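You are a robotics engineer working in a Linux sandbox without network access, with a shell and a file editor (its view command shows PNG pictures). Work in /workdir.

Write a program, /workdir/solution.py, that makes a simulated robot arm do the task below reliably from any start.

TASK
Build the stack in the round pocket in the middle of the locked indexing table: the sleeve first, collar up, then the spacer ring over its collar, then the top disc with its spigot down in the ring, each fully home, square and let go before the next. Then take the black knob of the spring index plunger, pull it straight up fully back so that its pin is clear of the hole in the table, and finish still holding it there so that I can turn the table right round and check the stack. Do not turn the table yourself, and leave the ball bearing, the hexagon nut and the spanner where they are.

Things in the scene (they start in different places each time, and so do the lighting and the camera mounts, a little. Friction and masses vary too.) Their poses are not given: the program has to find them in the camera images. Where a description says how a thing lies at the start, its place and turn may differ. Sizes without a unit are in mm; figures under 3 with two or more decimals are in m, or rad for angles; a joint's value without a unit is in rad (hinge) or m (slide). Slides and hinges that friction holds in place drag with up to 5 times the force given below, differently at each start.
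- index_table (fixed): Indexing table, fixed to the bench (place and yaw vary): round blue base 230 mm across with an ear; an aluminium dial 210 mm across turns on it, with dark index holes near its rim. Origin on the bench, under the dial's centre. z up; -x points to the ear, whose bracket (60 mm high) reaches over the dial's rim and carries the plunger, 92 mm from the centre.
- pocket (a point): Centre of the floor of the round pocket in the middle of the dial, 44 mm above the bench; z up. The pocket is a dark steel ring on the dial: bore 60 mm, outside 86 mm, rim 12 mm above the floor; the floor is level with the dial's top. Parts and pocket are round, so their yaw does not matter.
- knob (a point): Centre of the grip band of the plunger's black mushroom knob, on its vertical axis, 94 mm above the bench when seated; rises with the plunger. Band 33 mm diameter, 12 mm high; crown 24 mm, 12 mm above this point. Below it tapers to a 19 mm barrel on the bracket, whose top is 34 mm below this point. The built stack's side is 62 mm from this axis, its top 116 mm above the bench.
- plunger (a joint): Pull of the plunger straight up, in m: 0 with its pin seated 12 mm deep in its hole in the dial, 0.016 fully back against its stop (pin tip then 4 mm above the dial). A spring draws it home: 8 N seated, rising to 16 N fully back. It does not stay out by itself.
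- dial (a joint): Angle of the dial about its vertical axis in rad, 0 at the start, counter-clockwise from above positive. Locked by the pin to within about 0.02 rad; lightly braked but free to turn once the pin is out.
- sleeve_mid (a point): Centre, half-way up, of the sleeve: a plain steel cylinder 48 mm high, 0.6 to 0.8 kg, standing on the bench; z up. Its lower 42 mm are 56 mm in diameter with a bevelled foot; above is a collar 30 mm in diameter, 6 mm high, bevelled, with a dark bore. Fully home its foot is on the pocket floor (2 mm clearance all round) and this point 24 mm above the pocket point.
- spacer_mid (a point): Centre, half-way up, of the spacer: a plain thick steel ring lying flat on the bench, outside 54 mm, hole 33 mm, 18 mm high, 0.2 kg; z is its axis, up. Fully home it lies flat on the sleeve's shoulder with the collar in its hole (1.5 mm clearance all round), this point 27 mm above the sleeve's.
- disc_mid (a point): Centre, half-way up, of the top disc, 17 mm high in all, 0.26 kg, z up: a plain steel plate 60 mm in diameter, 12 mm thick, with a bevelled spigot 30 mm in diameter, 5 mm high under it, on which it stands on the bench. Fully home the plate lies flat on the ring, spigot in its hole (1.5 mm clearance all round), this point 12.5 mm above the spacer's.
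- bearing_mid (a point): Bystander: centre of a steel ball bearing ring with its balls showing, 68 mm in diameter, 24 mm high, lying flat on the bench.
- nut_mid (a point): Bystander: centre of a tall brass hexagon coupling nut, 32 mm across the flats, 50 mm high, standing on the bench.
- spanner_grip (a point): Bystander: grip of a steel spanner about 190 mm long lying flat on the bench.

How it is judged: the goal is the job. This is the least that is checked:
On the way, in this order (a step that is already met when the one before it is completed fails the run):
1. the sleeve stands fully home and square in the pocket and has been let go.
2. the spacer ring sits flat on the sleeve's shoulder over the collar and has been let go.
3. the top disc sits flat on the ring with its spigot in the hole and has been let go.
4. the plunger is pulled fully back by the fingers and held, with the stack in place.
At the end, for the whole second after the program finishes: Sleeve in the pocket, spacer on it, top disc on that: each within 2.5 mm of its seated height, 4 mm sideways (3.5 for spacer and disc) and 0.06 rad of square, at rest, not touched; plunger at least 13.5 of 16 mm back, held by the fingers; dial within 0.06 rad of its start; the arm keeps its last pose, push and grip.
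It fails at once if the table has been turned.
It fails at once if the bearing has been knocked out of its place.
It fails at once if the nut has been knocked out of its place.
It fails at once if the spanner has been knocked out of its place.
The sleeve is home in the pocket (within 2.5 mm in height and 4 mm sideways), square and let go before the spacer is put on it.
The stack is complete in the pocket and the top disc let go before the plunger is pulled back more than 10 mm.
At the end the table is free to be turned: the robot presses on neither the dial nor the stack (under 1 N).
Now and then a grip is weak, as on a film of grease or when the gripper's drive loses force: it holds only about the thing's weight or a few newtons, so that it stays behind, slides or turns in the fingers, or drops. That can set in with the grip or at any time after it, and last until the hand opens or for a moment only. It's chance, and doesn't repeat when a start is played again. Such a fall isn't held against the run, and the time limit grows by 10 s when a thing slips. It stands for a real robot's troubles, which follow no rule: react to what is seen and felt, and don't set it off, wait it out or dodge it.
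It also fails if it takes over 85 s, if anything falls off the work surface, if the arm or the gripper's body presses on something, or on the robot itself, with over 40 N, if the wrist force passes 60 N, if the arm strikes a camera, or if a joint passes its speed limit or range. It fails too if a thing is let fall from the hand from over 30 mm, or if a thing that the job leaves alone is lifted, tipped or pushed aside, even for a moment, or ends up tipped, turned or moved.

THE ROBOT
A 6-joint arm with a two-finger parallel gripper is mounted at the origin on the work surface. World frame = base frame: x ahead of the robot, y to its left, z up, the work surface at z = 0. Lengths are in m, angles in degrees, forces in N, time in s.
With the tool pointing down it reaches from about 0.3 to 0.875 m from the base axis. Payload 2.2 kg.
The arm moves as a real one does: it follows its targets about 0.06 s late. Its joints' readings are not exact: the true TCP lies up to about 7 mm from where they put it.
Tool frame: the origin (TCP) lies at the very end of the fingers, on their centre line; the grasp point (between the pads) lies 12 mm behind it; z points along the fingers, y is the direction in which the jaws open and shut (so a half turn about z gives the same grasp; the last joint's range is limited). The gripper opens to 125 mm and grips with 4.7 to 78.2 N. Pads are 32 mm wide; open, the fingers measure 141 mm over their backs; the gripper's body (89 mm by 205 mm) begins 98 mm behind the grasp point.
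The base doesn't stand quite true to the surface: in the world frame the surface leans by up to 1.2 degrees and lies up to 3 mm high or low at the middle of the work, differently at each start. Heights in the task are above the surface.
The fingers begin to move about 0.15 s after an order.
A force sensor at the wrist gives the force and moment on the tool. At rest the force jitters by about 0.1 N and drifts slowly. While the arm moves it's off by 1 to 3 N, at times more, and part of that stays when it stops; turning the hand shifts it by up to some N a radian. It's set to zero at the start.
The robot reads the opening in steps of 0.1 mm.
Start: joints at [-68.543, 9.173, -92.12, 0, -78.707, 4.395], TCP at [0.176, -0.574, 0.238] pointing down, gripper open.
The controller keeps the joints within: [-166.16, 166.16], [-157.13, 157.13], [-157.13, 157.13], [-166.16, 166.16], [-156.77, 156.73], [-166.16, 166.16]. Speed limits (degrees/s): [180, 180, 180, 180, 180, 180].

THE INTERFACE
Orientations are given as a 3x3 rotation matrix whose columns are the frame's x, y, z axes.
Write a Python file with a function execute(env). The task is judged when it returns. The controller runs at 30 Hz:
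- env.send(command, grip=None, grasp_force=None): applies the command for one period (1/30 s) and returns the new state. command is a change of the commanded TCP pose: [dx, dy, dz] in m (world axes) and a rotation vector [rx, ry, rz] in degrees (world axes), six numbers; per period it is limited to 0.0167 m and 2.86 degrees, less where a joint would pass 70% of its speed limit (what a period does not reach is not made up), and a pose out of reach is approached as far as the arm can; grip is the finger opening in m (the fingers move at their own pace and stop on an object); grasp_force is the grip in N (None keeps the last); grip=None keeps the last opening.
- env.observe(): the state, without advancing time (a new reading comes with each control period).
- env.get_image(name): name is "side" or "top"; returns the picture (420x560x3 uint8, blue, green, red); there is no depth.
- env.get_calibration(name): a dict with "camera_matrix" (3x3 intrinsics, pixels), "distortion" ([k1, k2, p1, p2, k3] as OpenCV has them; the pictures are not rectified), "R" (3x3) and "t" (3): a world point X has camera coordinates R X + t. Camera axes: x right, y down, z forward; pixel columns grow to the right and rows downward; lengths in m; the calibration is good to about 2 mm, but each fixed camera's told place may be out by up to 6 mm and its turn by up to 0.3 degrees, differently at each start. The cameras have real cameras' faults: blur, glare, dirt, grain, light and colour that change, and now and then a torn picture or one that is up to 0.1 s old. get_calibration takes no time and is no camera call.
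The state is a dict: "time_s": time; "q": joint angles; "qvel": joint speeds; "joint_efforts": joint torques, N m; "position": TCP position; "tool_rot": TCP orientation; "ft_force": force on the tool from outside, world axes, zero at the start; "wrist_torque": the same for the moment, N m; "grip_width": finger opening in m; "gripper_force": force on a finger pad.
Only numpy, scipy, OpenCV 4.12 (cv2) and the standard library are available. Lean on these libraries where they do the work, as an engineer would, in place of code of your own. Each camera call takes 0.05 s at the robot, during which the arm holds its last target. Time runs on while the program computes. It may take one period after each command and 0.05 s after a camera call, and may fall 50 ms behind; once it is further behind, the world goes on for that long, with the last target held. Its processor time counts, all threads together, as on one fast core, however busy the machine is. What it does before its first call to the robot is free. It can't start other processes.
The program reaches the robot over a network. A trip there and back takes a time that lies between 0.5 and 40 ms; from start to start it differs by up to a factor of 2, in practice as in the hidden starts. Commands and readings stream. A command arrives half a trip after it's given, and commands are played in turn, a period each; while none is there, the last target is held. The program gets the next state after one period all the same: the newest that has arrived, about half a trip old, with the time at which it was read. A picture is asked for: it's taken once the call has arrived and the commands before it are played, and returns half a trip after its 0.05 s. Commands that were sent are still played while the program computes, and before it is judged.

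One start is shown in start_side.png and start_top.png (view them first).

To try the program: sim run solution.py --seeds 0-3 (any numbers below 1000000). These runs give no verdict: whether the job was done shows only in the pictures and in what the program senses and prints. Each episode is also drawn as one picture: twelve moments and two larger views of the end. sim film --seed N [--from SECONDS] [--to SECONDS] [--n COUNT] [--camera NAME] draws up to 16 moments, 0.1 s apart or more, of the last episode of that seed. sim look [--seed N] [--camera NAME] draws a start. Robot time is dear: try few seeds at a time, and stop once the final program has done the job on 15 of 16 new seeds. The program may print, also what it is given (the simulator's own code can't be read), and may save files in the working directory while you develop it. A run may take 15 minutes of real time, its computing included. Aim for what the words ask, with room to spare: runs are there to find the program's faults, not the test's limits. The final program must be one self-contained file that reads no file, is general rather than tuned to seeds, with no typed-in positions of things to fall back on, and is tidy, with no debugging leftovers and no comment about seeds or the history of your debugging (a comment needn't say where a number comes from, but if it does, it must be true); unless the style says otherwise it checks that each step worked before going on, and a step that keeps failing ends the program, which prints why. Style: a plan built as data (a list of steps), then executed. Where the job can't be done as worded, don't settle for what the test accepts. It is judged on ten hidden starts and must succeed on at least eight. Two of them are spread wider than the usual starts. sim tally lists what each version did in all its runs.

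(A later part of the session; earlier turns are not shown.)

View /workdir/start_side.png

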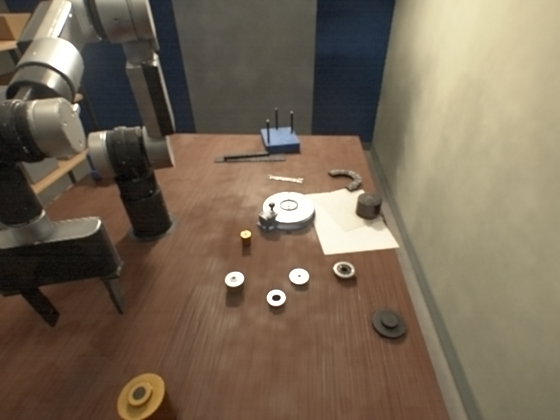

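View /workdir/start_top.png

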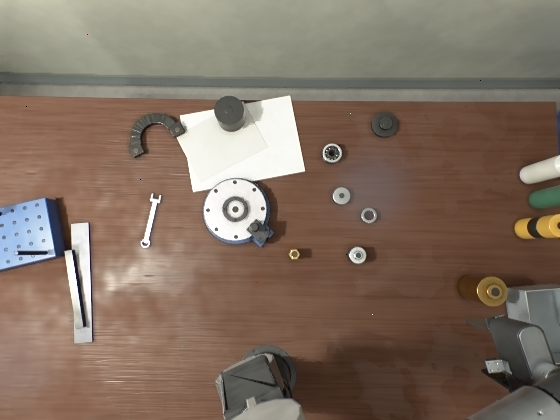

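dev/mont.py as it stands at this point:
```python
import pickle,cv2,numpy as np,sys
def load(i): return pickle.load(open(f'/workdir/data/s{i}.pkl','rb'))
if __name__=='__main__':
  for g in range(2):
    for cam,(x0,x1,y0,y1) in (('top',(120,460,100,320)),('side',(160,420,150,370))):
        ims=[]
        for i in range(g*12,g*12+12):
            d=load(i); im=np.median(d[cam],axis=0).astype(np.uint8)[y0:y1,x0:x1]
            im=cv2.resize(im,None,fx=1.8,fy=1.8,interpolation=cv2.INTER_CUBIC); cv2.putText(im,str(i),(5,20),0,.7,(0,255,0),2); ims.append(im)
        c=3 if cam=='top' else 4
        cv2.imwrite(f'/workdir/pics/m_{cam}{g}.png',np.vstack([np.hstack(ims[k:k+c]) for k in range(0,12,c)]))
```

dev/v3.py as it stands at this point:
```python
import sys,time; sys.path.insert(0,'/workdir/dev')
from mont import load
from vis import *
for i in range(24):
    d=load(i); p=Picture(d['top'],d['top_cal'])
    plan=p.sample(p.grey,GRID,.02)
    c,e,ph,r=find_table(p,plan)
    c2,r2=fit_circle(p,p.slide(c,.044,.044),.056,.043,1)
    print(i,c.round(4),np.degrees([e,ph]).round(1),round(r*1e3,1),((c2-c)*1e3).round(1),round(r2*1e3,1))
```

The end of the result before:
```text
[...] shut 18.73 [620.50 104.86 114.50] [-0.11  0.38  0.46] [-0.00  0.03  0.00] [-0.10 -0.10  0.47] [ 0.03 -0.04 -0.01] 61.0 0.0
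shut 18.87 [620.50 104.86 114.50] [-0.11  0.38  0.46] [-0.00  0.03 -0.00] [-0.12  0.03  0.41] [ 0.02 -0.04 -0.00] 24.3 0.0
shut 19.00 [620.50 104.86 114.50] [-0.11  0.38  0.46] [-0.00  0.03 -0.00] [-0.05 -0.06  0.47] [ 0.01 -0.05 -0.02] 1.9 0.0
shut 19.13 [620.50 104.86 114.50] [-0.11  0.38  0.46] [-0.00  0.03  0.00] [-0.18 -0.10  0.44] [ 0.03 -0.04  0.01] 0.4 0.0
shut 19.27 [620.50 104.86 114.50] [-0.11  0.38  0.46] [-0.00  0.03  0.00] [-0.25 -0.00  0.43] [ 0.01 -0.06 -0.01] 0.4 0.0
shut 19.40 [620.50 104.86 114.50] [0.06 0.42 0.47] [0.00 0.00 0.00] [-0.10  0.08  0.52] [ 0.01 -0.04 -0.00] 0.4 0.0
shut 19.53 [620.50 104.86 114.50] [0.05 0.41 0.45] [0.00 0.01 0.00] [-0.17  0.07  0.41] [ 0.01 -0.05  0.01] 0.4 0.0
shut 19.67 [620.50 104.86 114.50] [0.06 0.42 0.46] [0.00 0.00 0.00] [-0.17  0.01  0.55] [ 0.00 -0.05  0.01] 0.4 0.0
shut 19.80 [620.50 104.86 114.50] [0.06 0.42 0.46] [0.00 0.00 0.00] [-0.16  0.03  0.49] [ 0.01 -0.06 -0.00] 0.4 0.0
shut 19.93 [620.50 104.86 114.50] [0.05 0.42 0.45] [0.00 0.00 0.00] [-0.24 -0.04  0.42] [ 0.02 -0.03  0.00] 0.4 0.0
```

```bash
cd /workdir; sim film --seed 3 --from 7 --to 19 --n 4; sim film --seed 3 --camera foo
```

View /workdir/pics/film_25_3.png

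```text
picture: /workdir/pics/part_0_3.png
refused: cameras: side, top
```

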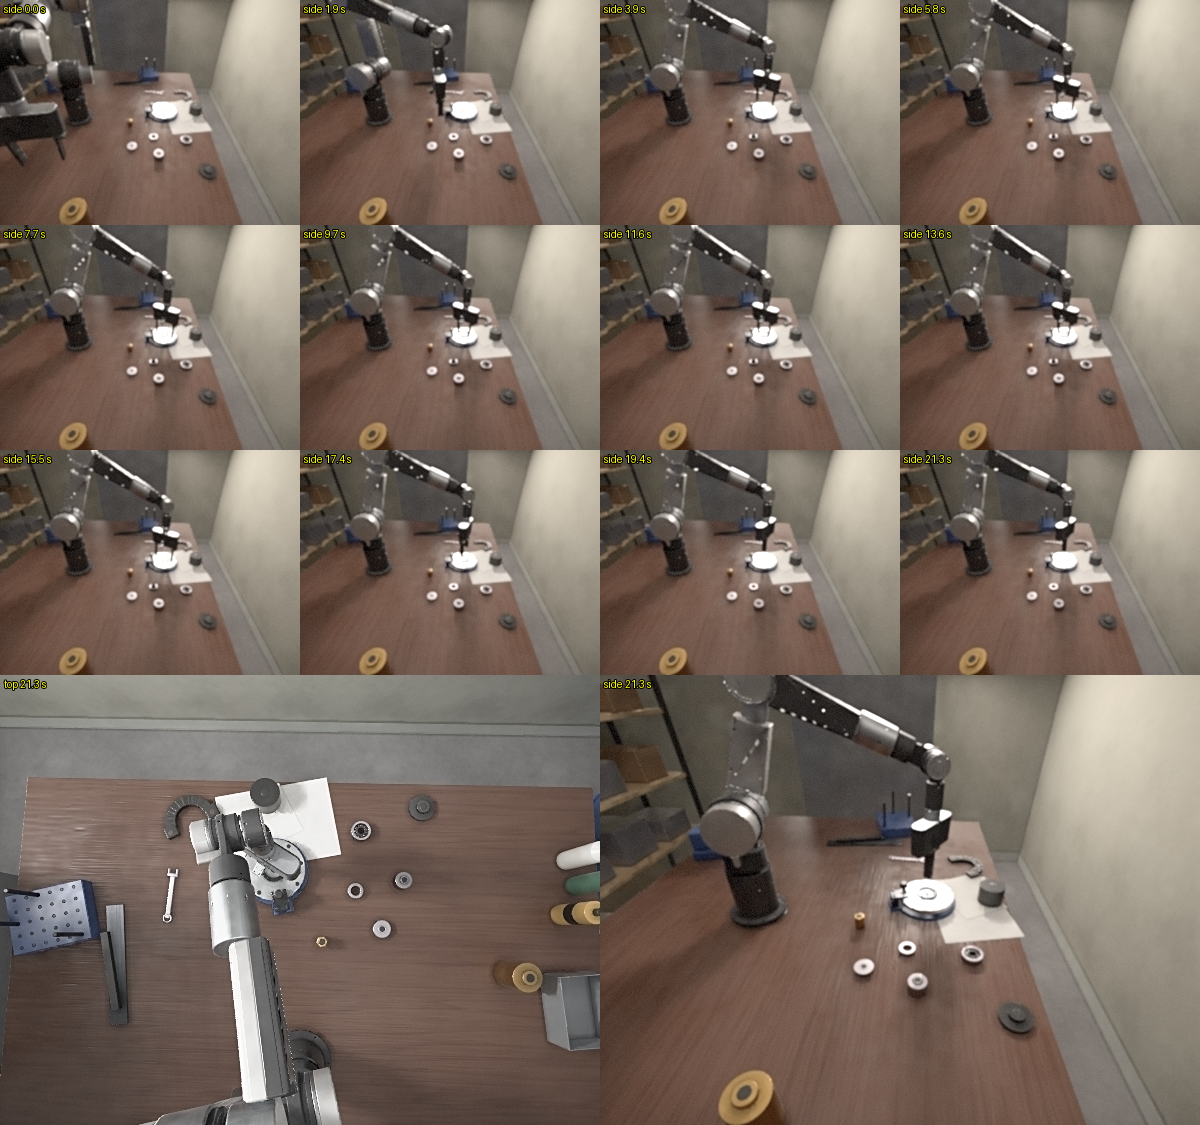

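```bash
cd /workdir; cat > solution.py <<'E'
"""Stack sleeve, spacer and disc in the indexing table's pocket, then hold the plunger back.

The top camera says roughly where everything is. Camera and arm errors are far larger than the
fits, so whatever has to be exact is felt: heights by touching down, centres by closing the jaws
on a round thing from two directions at right angles. Units are m, rad, N and s.
"""
from dataclasses import dataclass

import cv2
import numpy as np
from scipy import ndimage, optimize


# ---------------------------------------------------------------- the job

@dataclass(frozen=True)
class Part:
    name: str
    diameter: float
    bore: float      # dark hole seen from above
    foot: float      # height of the lower edge of the cylinder that is gripped
    face: float      # height of its upper edge
    tips: float      # height of the fingertips when gripping it
    seat: float      # height of its underside above the pocket floor when home
    engage: float    # how far it travels into its fit
    weight: float    # at least


SLEEVE = Part("sleeve", 0.056, 0.018, 0.000, 0.042, 0.018, 0.000, 0.012, 5.9)
SPACER = Part("spacer", 0.054, 0.033, 0.000, 0.018, 0.004, 0.042, 0.006, 1.9)
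DISC = Part("disc", 0.060, 0.018, 0.005, 0.017, 0.004, 0.055, 0.005, 2.5)

PLAN = [
    ("survey",),
    ("feel_pocket",),
    ("stack", SLEEVE),
    ("stack", SPACER),
    ("stack", DISC),
    ("hold_plunger",),
]
ATTEMPTS = 4

BASE_RADIUS, DIAL_RADIUS, DIAL_HEIGHT = 0.115, 0.105, 0.044
RING_DIAMETER, RING_HEIGHT = 0.086, 0.012
KNOB_OFFSET, KNOB_DIAMETER, KNOB_HEIGHT, KNOB_TOP = 0.092, 0.033, 0.094, 0.106
PLUNGER_STROKE, SPRING_FORCE = 0.016, 16.0

# ---------------------------------------------------------------- the robot

DT = 1 / 30
HOME, HOME_YAW = np.array([0.176, -0.574, 0.238]), np.radians(-72.94)
WIDE_OPEN, PAD_WIDTH, PAD_BACK = 0.125, 0.032, 0.012
BODY_HALF, BODY_BACK = np.array([0.045, 0.103]), 0.110
WRIST_RANGE = np.radians(150)
SPEED, ACCELERATION, TURN_RATE, WRIST_RATE = 0.45, 1.3, np.radians(82), np.radians(115)
FEEL_SPEED = 0.02
FEEL_GRIP, FIRM_GRIP = 20.0, 60.0
TRAVEL_HEIGHT = 0.14
UP = np.array([0.0, 0.0, 1.0])


class StepFailed(Exception):
    """A step did not have the intended result."""


def unit(angle):
    return np.stack([np.cos(angle), np.sin(angle)], -1)


def jaw_axis(yaw):
    return unit(yaw - np.pi / 2)


def azimuth(xy):
    return np.arctan2(xy[1], xy[0])


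def distance(a, b):
    return np.linalg.norm(a - b, axis=-1)


# ---------------------------------------------------------------- seeing

PIXEL = 0.002
PLAN_HEIGHT = 0.02
GRID = np.stack(np.meshgrid(np.arange(0.20, 0.90, PIXEL), np.arange(-0.60, 0.52, PIXEL), indexing="ij"), -1)
RAYS = unit(np.linspace(0, 2 * np.pi, 48, endpoint=False))


@dataclass
class Obstacle:
    xy: np.ndarray
    radius: float
    height: float


class TopView:
    """A picture from the top camera, read in world coordinates."""

    def __init__(self, env):
        image = np.median([env.get_image("top") for _ in range(5)], axis=0).astype(np.float32)
        self.cal = env.get_calibration("top")
        self.eye = -self.cal["R"].T @ self.cal["t"]
        self.grey = image[..., :2].mean(-1)  # without red, steel stands out best from the bench
        self.yellow = image[..., 1] - image[..., 0]
        self.plan = self.sample(GRID, PLAN_HEIGHT)

    def sample(self, xy, z, layer=None):
        """Picture values at a 2-D array of points in the level plane at height z."""
        rot, matrix = self.cal["R"], self.cal["camera_matrix"]
        k1, k2, p1, p2, k3 = self.cal["distortion"]
        x, y, depth = np.moveaxis(xy @ rot[:, :2].T + rot[:, 2] * z + self.cal["t"], -1, 0)
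        x, y = x / depth, y / depth
        r2 = x * x + y * y
        radial = 1 + r2 * (k1 + r2 * (k2 + r2 * k3))
        u = matrix[0, 0] * (x * radial + 2 * p1 * x * y + p2 * (r2 + 2 * x * x)) + matrix[0, 2]
        v = matrix[1, 1] * (y * radial + 2 * p2 * x * y + p1 * (r2 + 2 * y * y)) + matrix[1, 2]
        return cv2.remap(self.grey if layer is None else layer, u.astype(np.float32), v.astype(np.float32),
                         cv2.INTER_CUBIC, borderMode=cv2.BORDER_REPLICATE)

    def polar(self, xy, z, radii, rays=RAYS):
        return self.sample(xy + rays[:, None] * np.asarray(radii)[:, None], z)

    def rings(self, bands, radius, z, least, plan=None):
        """Places at height z that look like bright bands (r0, r1) on a dark disc, best first."""
        steps = np.arange(-round(radius / PIXEL), round(radius / PIXEL) + 1) * PIXEL
        r = np.hypot(*np.meshgrid(steps, steps))
        template = sum(np.clip(np.minimum(r - r0, r1 - r) / 0.003 + 0.5, 0, 1) for r0, r1 in bands)
        score = cv2.matchTemplate(self.plan if plan is None else plan, template.astype(np.float32),
                                  cv2.TM_CCOEFF_NORMED, mask=(r <= radius).astype(np.float32))
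        score = np.pad(np.where(np.abs(score) <= 1, score, 0), len(steps) // 2)
        peaks = (score > least) & (score == cv2.dilate(score, np.ones((21, 21))))
        places = GRID[peaks][np.argsort(-score[peaks])]
        return list(self.eye[:2] + (places - self.eye[:2]) * (self.eye[2] - z) / (self.eye[2] - PLAN_HEIGHT))

    def circle(self, xy, z, radius, outwards):
        """Centre and radius of a round edge that gets brighter (+1) or darker (-1) outwards."""
        for _ in range(2):
            radii = radius + np.linspace(-0.0045, 0.0045, 37)
            slope = ndimage.gaussian_filter1d(self.polar(xy, z, radii), 4, axis=1, order=1, mode="nearest")
            edge = xy + RAYS * radii[(outwards * slope).argmax(1), None]
            fit = optimize.least_squares(lambda p: distance(edge, p[:2]) - p[2], [*xy, radius],
                                         loss="cauchy", f_scale=0.0007, x_scale=0.001).x
            xy, radius = fit[:2], fit[2]
        return xy, radius

    def table(self):
        """Centre of the dial and the direction from there to the plunger."""
        found = self.rings([(0.010, 0.030), (RING_DIAMETER / 2, 1)], 0.056, DIAL_HEIGHT, 0.55)
        if not found:
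            raise StepFailed("the indexing table is not to be seen")
        centre, _ = self.circle(found[0], DIAL_HEIGHT, 0.010, +1)
        angles = np.radians(np.arange(0, 360, 0.5))
        rim = self.polar(centre, DIAL_HEIGHT, np.arange(0.080, 0.099, 0.002), unit(angles))
        ear = angles[ndimage.uniform_filter1d(rim.mean(1), 50, mode="wrap").argmin()]
        # The dark bracket gives the direction roughly; the pin sits in one of eight evenly spaced holes.
        track = rim[:, 5:8].mean(1)
        holes = (ndimage.grey_closing(track, 30, mode="wrap") - track) * (np.cos(angles - ear) < np.cos(0.5))
        return centre, ear + np.angle(np.sum(holes ** 2 * np.exp(8j * (angles - ear)))) / 8

    def collar_evidence(self, xy):
        """Higher for the sleeve than for the disc: it looks smaller, and its collar shows as a groove."""
        xy, radius = self.circle(xy, DISC.face, 0.029, -1)
        bore, _ = self.circle(xy, DISC.face, DISC.bore / 2, +1)
        core, groove, face = np.median(self.polar(bore, DISC.face, [0.002, 0.016, 0.023]), axis=0)
        return (0.0292 - radius) / 0.0008 + ((face - groove) / max(face - core, 1) - 0.1) / 0.1

    def parts(self, wanted, centre):
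        """Centres of the wanted parts on the bench."""
        def on_bench(places):
            return [xy for xy in places if distance(xy, centre) > BASE_RADIUS]

        found = {}
        if SPACER in wanted:
            found.update(zip([SPACER], on_bench(self.rings([(0.0165, 0.027)], 0.033, DISC.face, 0.7))))
        plain = [part for part in (DISC, SLEEVE) if part in wanted]
        places = [xy for xy in on_bench(self.rings([(0.009, 0.0295)], 0.036, DISC.face, 0.6))
                  if all(distance(xy, other) > 0.04 for other in found.values())]
        found.update(zip(plain, sorted(places[:len(plain)], key=self.collar_evidence)))
        for part in wanted:
            if part not in found:
                raise StepFailed(f"the {part.name} is not to be seen on the bench")
            xy = self.eye[:2] + (found[part] - self.eye[:2]) * (self.eye[2] - part.face) / (self.eye[2] - DISC.face)
            found[part], _ = self.circle(xy, part.face, part.diameter / 2, -1)
        return found

    def bystanders(self):
        """Whatever looks like the bearing or the brass nut."""
        brass = self.sample(GRID, PLAN_HEIGHT, self.yellow)
        return ([Obstacle(xy, 0.034, 0.024) for xy in self.rings([(0.025, 0.034)], 0.040, 0.024, 0.5)[:2]]
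                + [Obstacle(xy, 0.019, 0.050) for xy in self.rings([(0.009, 0.018)], 0.026, 0.050, 0.55, brass)[:2]])


# ---------------------------------------------------------------- moving and feeling

class Arm:
    """The arm with its tool pointing down: a target position and yaw, and the latest readings."""

    def __init__(self, env):
        self.env = env
        self.state = env.observe()
        self.target, self.yaw = HOME.copy(), HOME_YAW
        self.held_width = None  # while set, every period checks that the thing is still in the jaws

    position = property(lambda self: self.state["position"])
    force = property(lambda self: self.state["ft_force"])
    width = property(lambda self: self.state["grip_width"])

    def step(self, shift=(0, 0, 0), turn=0.0, **gripper):
        self.state = self.env.send([*shift, 0, 0, np.degrees(turn)], **gripper)
        self.target = self.target + shift
        self.yaw += turn
        if self.held_width is not None and abs(self.width - self.held_width) > 0.004:
            self.held_width = None
            raise StepFailed("it slipped out of the fingers")

    def rest(self, seconds):
        """Stand still; returns the mean force of the last few periods."""
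        forces = []
        for _ in range(round(seconds / DT)):
            self.step()
            forces.append(self.force)
        return np.mean(forces[-4:], axis=0)

    def move(self, *points, yaw=None, speed=SPEED):
        """Pass smoothly by the points, with rounded corners, and stop on the last."""
        path = np.array([self.target, *points])
        turn = 0.0 if yaw is None else yaw - self.yaw
        legs = np.diff(path, axis=0)
        times = np.linalg.norm(legs, axis=1) / speed
        longest = np.linalg.norm(legs[:, :2], axis=1).argmax()
        swing = azimuth(path[longest + 1]) - azimuth(path[longest])
        times[longest] = max(times[longest], abs(turn) / TURN_RATE, (abs(turn - swing) + 0.3 * abs(swing)) / WRIST_RATE)
        counts = np.maximum(np.ceil(times / DT), 1).astype(int)
        turns = np.where(np.arange(len(legs)) == longest, turn, 0.0)
        rates = np.repeat(np.column_stack([legs, turns]) / counts[:, None], counts, axis=0)
        peak = min(speed, np.sqrt(ACCELERATION * np.linalg.norm(legs, axis=1).sum()))
        ramp = max(5, round(peak / ACCELERATION / DT))
        for rate in np.column_stack([np.convolve(axis, np.ones(ramp) / ramp) for axis in rates.T]):
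            self.step(rate[:3], rate[3])

    def travel(self, xy, z, height, yaw=None):
        """Go up to a safe height, across, and down to z."""
        start, top = self.target, max(height, z)
        self.move([*start[:2], max(top, start[2])], [*xy, top], yaw=yaw)
        if top > z:
            self.move([*xy, z], speed=0.25)

    def touch_down(self, lowest, force=6.0, xy=None):
        """Creep down, if asked steering onto xy, until something pushes back; returns the height there."""
        zero = self.rest(0.14)
        start, pressed = self.target[:2], 0
        while pressed < 3:
            if self.position[2] < lowest:
                raise StepFailed("felt nothing underneath")
            load = self.force - zero
            pressed = pressed + 1 if load[2] > 0.7 * force else 0
            steer = np.zeros(2)
            if xy is not None and np.linalg.norm(load) < 2:
                steer = np.clip(self.target[:2] + 0.12 * (xy - self.position[:2]), start - 0.003, start + 0.003) - self.target[:2]
            self.step([*steer, -FEEL_SPEED * DT * np.clip(1 - load[2] / force, -1, 1)])
        return self.position[2]

    def close_on(self, diameter, force, fixed=False):
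        """Close gently on a round thing and return the hand's place; a fixed thing draws the hand along."""
        axis = np.append(jaw_axis(self.yaw), 0)
        opening, widths = self.width, []
        for _ in range(50):
            opening = max(opening - 0.003, diameter - 0.012)
            drawn = (self.position - self.target) @ axis if fixed else 0.0
            self.step(0.5 * axis * (drawn - np.clip(drawn, -0.0008, 0.0008)), grip=opening, grasp_force=force)
            widths.append(self.width)
            if len(widths) > 9 and np.ptp(widths[-4:]) < 0.00025:
                break
        print(f"   close t={self.state['time_s']:.1f} w={self.width*1e3:.1f} gf={self.state['gripper_force']:.1f} d={(self.position-self.target)*1e3} F={self.force}")  #DBG
        if abs(self.width - diameter) > 0.002:
            raise StepFailed(f"the jaws stopped at {self.width * 1000:.1f} mm, not {diameter * 1000:.0f} mm")
        return self.position

    def open_to(self, width):
        self.held_width = None
        for _ in range(25):
            self.step(grip=width, grasp_force=FIRM_GRIP)
            if abs(self.width - width) < 0.003:
                break


def box_gap(offsets, yaws, low, high):
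    """Distance from points to a box given in the tool's x and y and mirrored in y; one row per yaw."""
    local = np.abs(np.stack([unit(yaws) @ offsets.T, jaw_axis(yaws) @ offsets.T], -1))
    return np.linalg.norm(local - np.clip(local, low, high), axis=-1)


def hand_clearance(xy, yaws, opening, obstacles):
    """Free space round the fingers and the body, for each yaw, with the fingertips on the bench at xy."""
    gaps = []
    for thing in obstacles:
        offset = (thing.xy - xy)[None]
        back = opening / 2 + 0.008 + 0.1 * thing.height  # the fingers thicken upwards
        gaps.append(box_gap(offset, yaws, [0, opening / 2], [PAD_WIDTH / 2, back]) - thing.radius)
        if thing.height > BODY_BACK - 0.015:
            gaps.append(box_gap(offset, yaws, [0, 0], BODY_HALF) - thing.radius)
    return np.hstack(gaps).min(1)


def plan_grips(part, xy, obstacles, yaw_now, destination):
    """Two yaws at right angles, the opening, and whether the hand has to rise to turn between them."""
    yaws = np.radians(np.arange(-240, 240, 5))
    in_range = np.abs(yaws - azimuth(xy)) < WRIST_RANGE
    can_carry = in_range & (np.abs(yaws - azimuth(destination)) < WRIST_RANGE)
    options = []
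    for margin in (0.012, 0.010, 0.008, 0.006):
        opening = part.diameter + 2 * margin
        room = np.minimum(hand_clearance(xy, yaws, opening, obstacles), margin)
        for first in np.flatnonzero(in_range):
            for second in (first - 18, first + 18):
                if 0 <= second < len(yaws) and can_carry[second]:
                    swept = room[min(first, second):max(first, second) + 1].min()
                    for rise, worth in ((False, swept), (True, min(room[first], room[second]) - 0.003)):
                        options.append((worth - 0.0006 * abs(yaws[first] - yaw_now), yaws[first], yaws[second], opening, rise))
    return max(options)[1:]


# ---------------------------------------------------------------- the steps

class Job:
    def __init__(self, env):
        self.env = env
        self.arm = Arm(env)
        self.seen = {}          # parts still to be stacked, where the camera puts them
        self.stale = False      # a part may have moved since the last picture
        self.landmarks = []     # (place in the picture, place for the arm, bench height for the arm)

    def survey(self):
        view = TopView(self.env)
        self.centre, self.ear = view.table()
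        self.seen = view.parts([SLEEVE, SPACER, DISC], self.centre)
        self.bystanders = [thing for thing in view.bystanders()
                           if all(distance(thing.xy, xy) > 0.04 for xy in self.seen.values())]
        print('   seen', self.centre, np.degrees(self.ear), {p.name: v for p, v in self.seen.items()}, self.bystanders)  #DBG

    def look_again(self):
        self.arm.travel(HOME[:2], HOME[2], HOME[2], HOME_YAW)
        self.seen = TopView(self.env).parts(list(self.seen), self.centre)
        self.stale = False

    def locate(self, seen):
        """A seen place for the arm, the bench height there and how uncertain that height is."""
        mark, felt, bench = min(self.landmarks, key=lambda mark: distance(mark[0], seen))
        return seen + felt - mark, bench, 0.003 + 0.028 * distance(mark, seen)

    def obstacles(self, part):
        ear = unit(self.ear)
        return (self.bystanders
                + [Obstacle(xy, other.diameter / 2, other.face) for other, xy in self.seen.items() if other != part]
                + [Obstacle(self.centre, BASE_RADIUS, DIAL_HEIGHT),
                   Obstacle(self.centre + 0.120 * ear, 0.040, 0.060),
                   Obstacle(self.centre + KNOB_OFFSET * ear, KNOB_DIAMETER / 2, KNOB_TOP),
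                   Obstacle(self.centre, RING_DIAMETER / 2, DIAL_HEIGHT + max(RING_HEIGHT, part.seat + 0.006))])

    def feel_pocket(self):
        """Touch the dial for its height, then close on the pocket ring, passing either side of the plunger."""
        arm = self.arm
        pairs = [(self.ear + np.pi / 2 + side * np.pi / 4 + half * np.pi, side * np.pi / 2)
                 for side in (-1, 1) for half in range(-4, 2)]
        first, turn = min((pair for pair in pairs
                           if np.abs([pair[0], sum(pair)] - azimuth(self.centre)).max() < WRIST_RANGE),
                          key=lambda pair: abs(pair[0] - arm.yaw))
        arm.travel(self.centre, DIAL_HEIGHT + RING_HEIGHT + 0.012, TRAVEL_HEIGHT + 0.02, first)
        self.floor = arm.touch_down(DIAL_HEIGHT - 0.025)
        pocket = np.zeros(2)
        for yaw in (first, first + turn):
            arm.move([*arm.target[:2], self.floor + 0.005], yaw=yaw)
            pocket += jaw_axis(yaw) * (jaw_axis(yaw) @ arm.close_on(RING_DIAMETER, FEEL_GRIP, fixed=True)[:2])
            arm.open_to(WIDE_OPEN)
        self.pocket = self.stack_axis = pocket
        self.landmarks.append((self.centre, pocket, self.floor - DIAL_HEIGHT))
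        print('   pocket', pocket, (pocket - self.centre) * 1e3, self.floor)  #DBG

    def stack(self, part):
        if self.stale:
            self.look_again()
        self.stale = True
        self.seat(part, self.pick(part))
        del self.seen[part]
        self.stale = False

    def pick(self, part):
        """Centre the part with one grip and take it with a second; returns its underside relative to the TCP."""
        arm, seen = self.arm, self.seen[part]
        xy, bench, doubt = self.locate(seen)
        first, second, opening, rise = plan_grips(part, seen, self.obstacles(part), arm.yaw, self.pocket)
        print('   grips', np.degrees([first, second]), opening, rise, xy, bench, doubt)  #DBG
        arm.move([*arm.target[:2], max(arm.target[2], self.floor - DIAL_HEIGHT + TRAVEL_HEIGHT)])
        arm.step(grip=opening)
        arm.travel(xy, bench + doubt, arm.target[2], first)
        bench = arm.touch_down(bench - doubt - 0.005)
        arm.move([*xy, bench + part.tips])
        centred = arm.close_on(part.diameter, FEEL_GRIP)
        arm.open_to(opening)
        if rise:
            arm.move([*xy, bench + 0.065])
        arm.move(arm.target, yaw=second)
        if rise:
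            arm.move([*xy, bench + part.tips], speed=0.15)
        empty = arm.rest(0.2)
        hand = arm.close_on(part.diameter, FIRM_GRIP)
        arm.held_width = arm.width
        across = jaw_axis(first)
        self.landmarks.append((seen, xy, bench))
        arm.move(arm.target + 0.012 * UP, speed=0.08)
        weight = (empty - arm.rest(0.25))[2]
        print('   picked', bench, weight, (centred - hand) * 1e3, hand[2] - bench, arm.state['gripper_force'])  #DBG
        if weight < 0.6 * part.weight:
            arm.move(arm.target - 0.011 * UP, speed=0.05)
            raise StepFailed("it stayed behind on the bench")
        return np.append(across * (across @ (centred - hand)[:2]), bench - hand[2])

    def seat(self, part, grip):
        """Carry the part over the stack, press it lightly home and let go."""
        arm = self.arm
        xy = self.stack_axis - grip[:2]
        home = self.floor + part.seat - grip[2]
        sag = part.face + grip[2]  # how far it could have slid down and still be held
        arm.travel(xy, home + max(sag, part.engage) + 0.002, self.floor - DIAL_HEIGHT + KNOB_TOP + 0.02 - grip[2])
        height = arm.touch_down(home - 0.004, force=10.0, xy=xy)
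        print('   seated', arm.state['time_s'], (height - home) * 1e3, (arm.position[:2] - xy) * 1e3, arm.force)  #DBG
        if abs(height - home) > 0.002:
            raise StepFailed(f"it stopped {(height - home) * 1000:.1f} mm from home")
        self.stack_axis = arm.position[:2] + grip[:2]
        arm.move(arm.position - 0.0003 * UP)
        arm.open_to(part.diameter + 0.024)

    def hold_plunger(self):
        """Grip the knob with the jaws along the dial's rim and pull until it is against its stop."""
        arm = self.arm
        xy = self.pocket + KNOB_OFFSET * unit(self.ear)
        yaw = min((yaw for yaw in self.ear + np.pi * np.arange(-4, 3) if abs(yaw - azimuth(xy)) < WRIST_RANGE),
                  key=lambda yaw: abs(yaw - arm.yaw))
        bench = self.floor - DIAL_HEIGHT
        arm.travel(xy, bench + KNOB_HEIGHT - PAD_BACK - 0.002, bench + TRAVEL_HEIGHT + 0.01, yaw)
        zero = arm.rest(0.25)
        seated = arm.close_on(KNOB_DIAMETER, FIRM_GRIP, fixed=True)[2]
        arm.held_width = arm.width
        pull, steady = SPRING_FORCE + 9, 0
        while steady < 10:
            load, travel = (zero - arm.force)[2], arm.position[2] - seated
            if travel > PLUNGER_STROKE + 0.005:
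                arm.move([*arm.target[:2], seated], speed=0.05)
                raise StepFailed("the knob slides in the fingers")
            steady = steady + 1 if load > pull - 4 else 0
            arm.step(UP * FEEL_SPEED * DT * np.clip((pull - load) / 12, -1, 1))
        print('   pulled', arm.state['time_s'], travel * 1e3, arm.force - zero, arm.width)  #DBG
        if travel < PLUNGER_STROKE - 0.0015:
            arm.move([*arm.target[:2], seated], speed=0.05)
            raise StepFailed(f"the plunger stuck at {travel * 1000:.1f} mm")


def execute(env):
    np.set_printoptions(precision=3, suppress=True)  #DBG
    job = Job(env)
    for action, *parts in PLAN:
        title = " ".join([action, *(part.name for part in parts)])
        for _ in range(ATTEMPTS):
            try:
                getattr(job, action)(*parts)
                break
            except StepFailed as failure:
                print(f"{title}: {failure}")
                job.arm.open_to(min(WIDE_OPEN, job.arm.width + 0.03))
        else:
            print(f"Stopped: {title} failed {ATTEMPTS} times.")
            return
        print(f"{title}: done at {job.arm.state['time_s']:.1f} s")
E
cat > dev/tv.py <<'E'
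import sys,time; sys.path[:0]=['/workdir/dev','/workdir']
from mont import load
import solution as S, numpy as np
np.set_printoptions(precision=3,suppress=True)
class Env:
    def __init__(s,d): s.d=d; s.i=0
    def observe(s): return s.d['state']
    def get_image(s,n): s.i+=1; return s.d[n][s.i%len(s.d[n])]
    def get_calibration(s,n): return s.d[n+'_cal']
for i in range(24):
    j=S.Job(Env(load(i))); t=time.process_time()
    import io,contextlib
    with contextlib.redirect_stdout(io.StringIO()): j.survey()
    t=time.process_time()-t; v=S.TopView(j.env); o=''
    for p in (S.SLEEVE,S.SPACER,S.DISC):
        a,b,w,r=S.plan_grips(p,j.seen[p],j.obstacles(p),0,j.centre)
        c=S.hand_clearance(j.seen[p],np.array([a,b]) if r else np.linspace(a,b,19),w,j.obstacles(p)).min()
        o+=f' | {j.seen[p]} m{(w-p.diameter)*500:.0f} c{c*1e3:.0f} {"R" if r else ""}'
        if p!=S.SPACER: o+=' e%.1f'%v.collar_evidence(j.seen[p]+(0 if p==S.DISC else (j.seen[p]-v.eye[:2])*.021))
        del j.seen[p]
    print(i,'%.2f'%t,len(j.bystanders),o)
E
python3 dev/tv.py; sim run solution.py --seeds 3
```

```text
0 0.39 2  | [ 0.526 -0.338] m12 c13  e1.9 | [ 0.504 -0.423] m12 c196  | [ 0.645 -0.117] m12 c18  e-2.2
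1 0.40 3  | [ 0.577 -0.099] m12 c40  e2.6 | [ 0.434 -0.104] m12 c19  | [ 0.479 -0.307] m12 c172  e-1.3
2 0.40 2  | [ 0.552 -0.202] m12 c18  e2.5 | [ 0.501 -0.463] m12 c230  | [ 0.471 -0.143] m12 c13  e-1.8
3 0.40 2  | [ 0.6   -0.332] m12 c81  e3.8 | [ 0.565 -0.176] m12 c77  | [ 0.438 -0.265] m12 c132  e-1.4
4 0.41 3  | [ 0.537 -0.242] m12 c38  e2.6 | [ 0.551 -0.434] m12 c180  | [ 0.59  -0.136] m12 c41  e-1.4
5 0.39 2  | [ 0.518 -0.116] m12 c68  e2.9 | [ 0.527 -0.263] m12 c130  | [ 0.496 -0.471] m12 c295  e-0.6
6 0.41 2  | [ 0.589 -0.122] m12 c15  e3.0 | [ 0.487 -0.297] m12 c30  | [ 0.537 -0.199] m12 c93  e-1.6
7 0.29 2  | [ 0.485 -0.408] m12 c115  e3.6 | [ 0.674 -0.215] m12 c29  | [ 0.438 -0.216] m12 c76  e-1.3
8 0.27 2  | [ 0.554 -0.166] m12 c82  e2.5 | [ 0.556 -0.327] m12 c45  | [ 0.434 -0.296] m12 c122  e-1.7
9 0.27 2  | [ 0.375 -0.316] m12 c102  e0.2 | [ 0.538 -0.185] m12 c83  | [ 0.513 -0.437] m12 c230  e-2.6
10 0.26 2  | [ 0.488 -0.278] m12 c72  e3.4 | [ 0.531 -0.424] m12 c140  | [ 0.318 -0.367] m12 c213  e-0.8
11 0.27 2  | [ 0.479 -0.34 ] m12 c80  e1.3 | [ 0.346 -0.25 ] m12 c66  | [ 0.679 -0.161] m12 c15  e-3.4
12 0.27 2  | [ 0.493 -0.359] m12 c21  e2.9 | [ 0.51  -0.458] m12 c284  | [ 0.687 -0.139] m12 c16  e-1.9
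13 0.37 2  | [ 0.484 -0.253] m12 c97  e3.1 | [ 0.617 -0.129] m12 c94  | [ 0.612 -0.379] m12 c147  e-1.0
14 0.33 3  | [ 0.534 -0.145] m12 c18  e3.2 | [ 0.646 -0.307] m12 c13  | [ 0.52  -0.244] m12 c15  e-1.2
15 0.38 2  | [ 0.515 -0.258] m12 c78  e2.9 | [ 0.365 -0.306] m12 c149  | [ 0.529 -0.468] m12 c297  e-0.8
16 0.41 2  | [ 0.549 -0.175] m12 c15  e3.5 | [ 0.524 -0.48 ] m12 c259  | [ 0.511 -0.086] m12 c35  e-1.8
17 0.38 2  | [ 0.549 -0.404] m12 c118  e2.7 | [ 0.375 -0.312] m12 c147  | [ 0.57  -0.195] m12 c62  e-0.9
18 0.40 3  | [ 0.536 -0.329] m12 c66  e0.7 | [ 0.382 -0.293] m12 c123  | [ 0.549 -0.181] m12 c78  e-2.5
19 0.34 2  | [ 0.477 -0.228] m12 c12  e4.0 | [ 0.471 -0.467] m12 c252  | [ 0.488 -0.134] m12 c32  e-0.9
20 0.34 2  | [ 0.627 -0.173] m12 c43  e0.9 | [ 0.464 -0.412] m12 c79  | [ 0.381 -0.275] m12 c120  e-1.3
21 0.29 2  | [ 0.506 -0.345] m12 c108  e3.3 | [ 0.671 -0.258] m12 c35  | [ 0.326 -0.28 ] m12 c102  e-1.3
22 0.41 2  | [ 0.54  -0.313] m12 c55  e2.9 | [ 0.386 -0.19 ] m12 c14  | [ 0.554 -0.449] m12 c232  e-1.0
23 0.33 2  | [ 0.485 -0.464] m12 c151  e2.9 | [ 0.497 -0.234] m12 c95  | [ 0.659 -0.166] m12 c22  e-1.5
seed 3: ran (49.31 s, 0.2 s of it while the program computed)
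  peaks (forces smoothed over 0.04 s; joint_speed as a share of its limit): {'wrist_N': 27.53, 'joint_speed': 0.45}
  printed:
       seen [0.628 0.101] 194.14140487428494 {'spacer': array([ 0.565, -0.176]), 'disc': array([ 0.438, -0.265]), 'sleeve': array([ 0.6  , -0.332])} [Obstacle(xy=array([ 0.773, -0.191]), radius=0.034, height=0.024), Obstacle(xy=array([ 0.39 , -0.063]), radius=0.019, height=0.05)]
    survey: done at 0.0 s
       close t=6.9 w=86.3 gf=20.0 d=[0.285 0.974 0.143] F=[ 3.191  4.799 -7.36 ]
       close t=9.3 w=86.3 gf=19.8 d=[-0.879  0.741  0.034] F=[-1.601 -1.1    0.903]
       pocket [0.622 0.107] [-5.293  6.382] 0.04075719779056833
    feel_pocket: done at 9.7 s
       grips [ 60. -30.] 0.08 False [ 0.595 -0.325] -0.0032428022094316694 0.015128941064753848
       close t=14.9 w=55.4 gf=20.0 d=[0.417 0.314 0.848] F=[-0.665  0.091  0.437]
       close t=17.3 w=55.0 gf=59.9 d=[0.145 0.434 0.345] F=[-0.295 -0.285 -0.909]
       picked -0.006887178824790886 7.310896793824711 [ 0.272 -0.12   0.503] 0.018344756522161346 59.90285834137467
       seated 22.3 0.5988254755582428 [1.368 0.756] [-2.047 -0.144  1.435]
    stack sleeve: done at 22.8 s
       grips [-30.  60.] 0.078 False [ 0.56  -0.169] -0.006887178824790886 0.0074805861803026565
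       close t=26.6 w=54.2 gf=20.0 d=[-0.679  0.611 -0.274] F=[-0.164  0.175 -2.145]
       close t=29.1 w=52.1 gf=60.0 d=[0.212 0.428 0.702] F=[-0.349  0.205 -0.421]
       picked -0.006010193858636969 2.4159435720454 [-0.891  0.182 -0.976] 0.004702093438358037 59.994769598246265
       seated 32.5 -0.31074943205607053 [1.193 0.752] [-3.1    0.001  8.872]
    stack spacer: done at 33.0 s
       grips [ 60. -30.] 0.08399999999999999 False [ 0.433 -0.259] -0.006010193858636969 0.007352857385547773
       close t=37.3 w=59.5 gf=20.0 d=[-0.449  0.735 -0.079] F=[ 0.068 -0.119 -0.921]
       close t=39.8 w=59.0 gf=60.0 d=[0.031 0.23  0.652] F=[-0.303  0.15  -0.566]
       picked -0.008952208099963874 3.157852945993302 [-0.481  0.505 -0.731] 0.0046523778014750695 59.97916169464588
       seated 43.3333 -0.5508679476969036 [ 0.941 -0.008] [-2.49   0.05  10.626]
    stack disc: done at 43.9 s
       close t=46.5 w=31.9 gf=60.0 d=[ 0.46  -0.216  0.773] F=[ 0.178 -1.623 -0.742]
       pulled 47.9667 16.094165821600157 [  8.927  -3.046 -26.317] 0.031928
    hold_plunger: done at 48.0 s
seed 3 drawn, picture: /workdir/pics/film_26_3.png
1 run
```

View /workdir/pics/film_26_3.png

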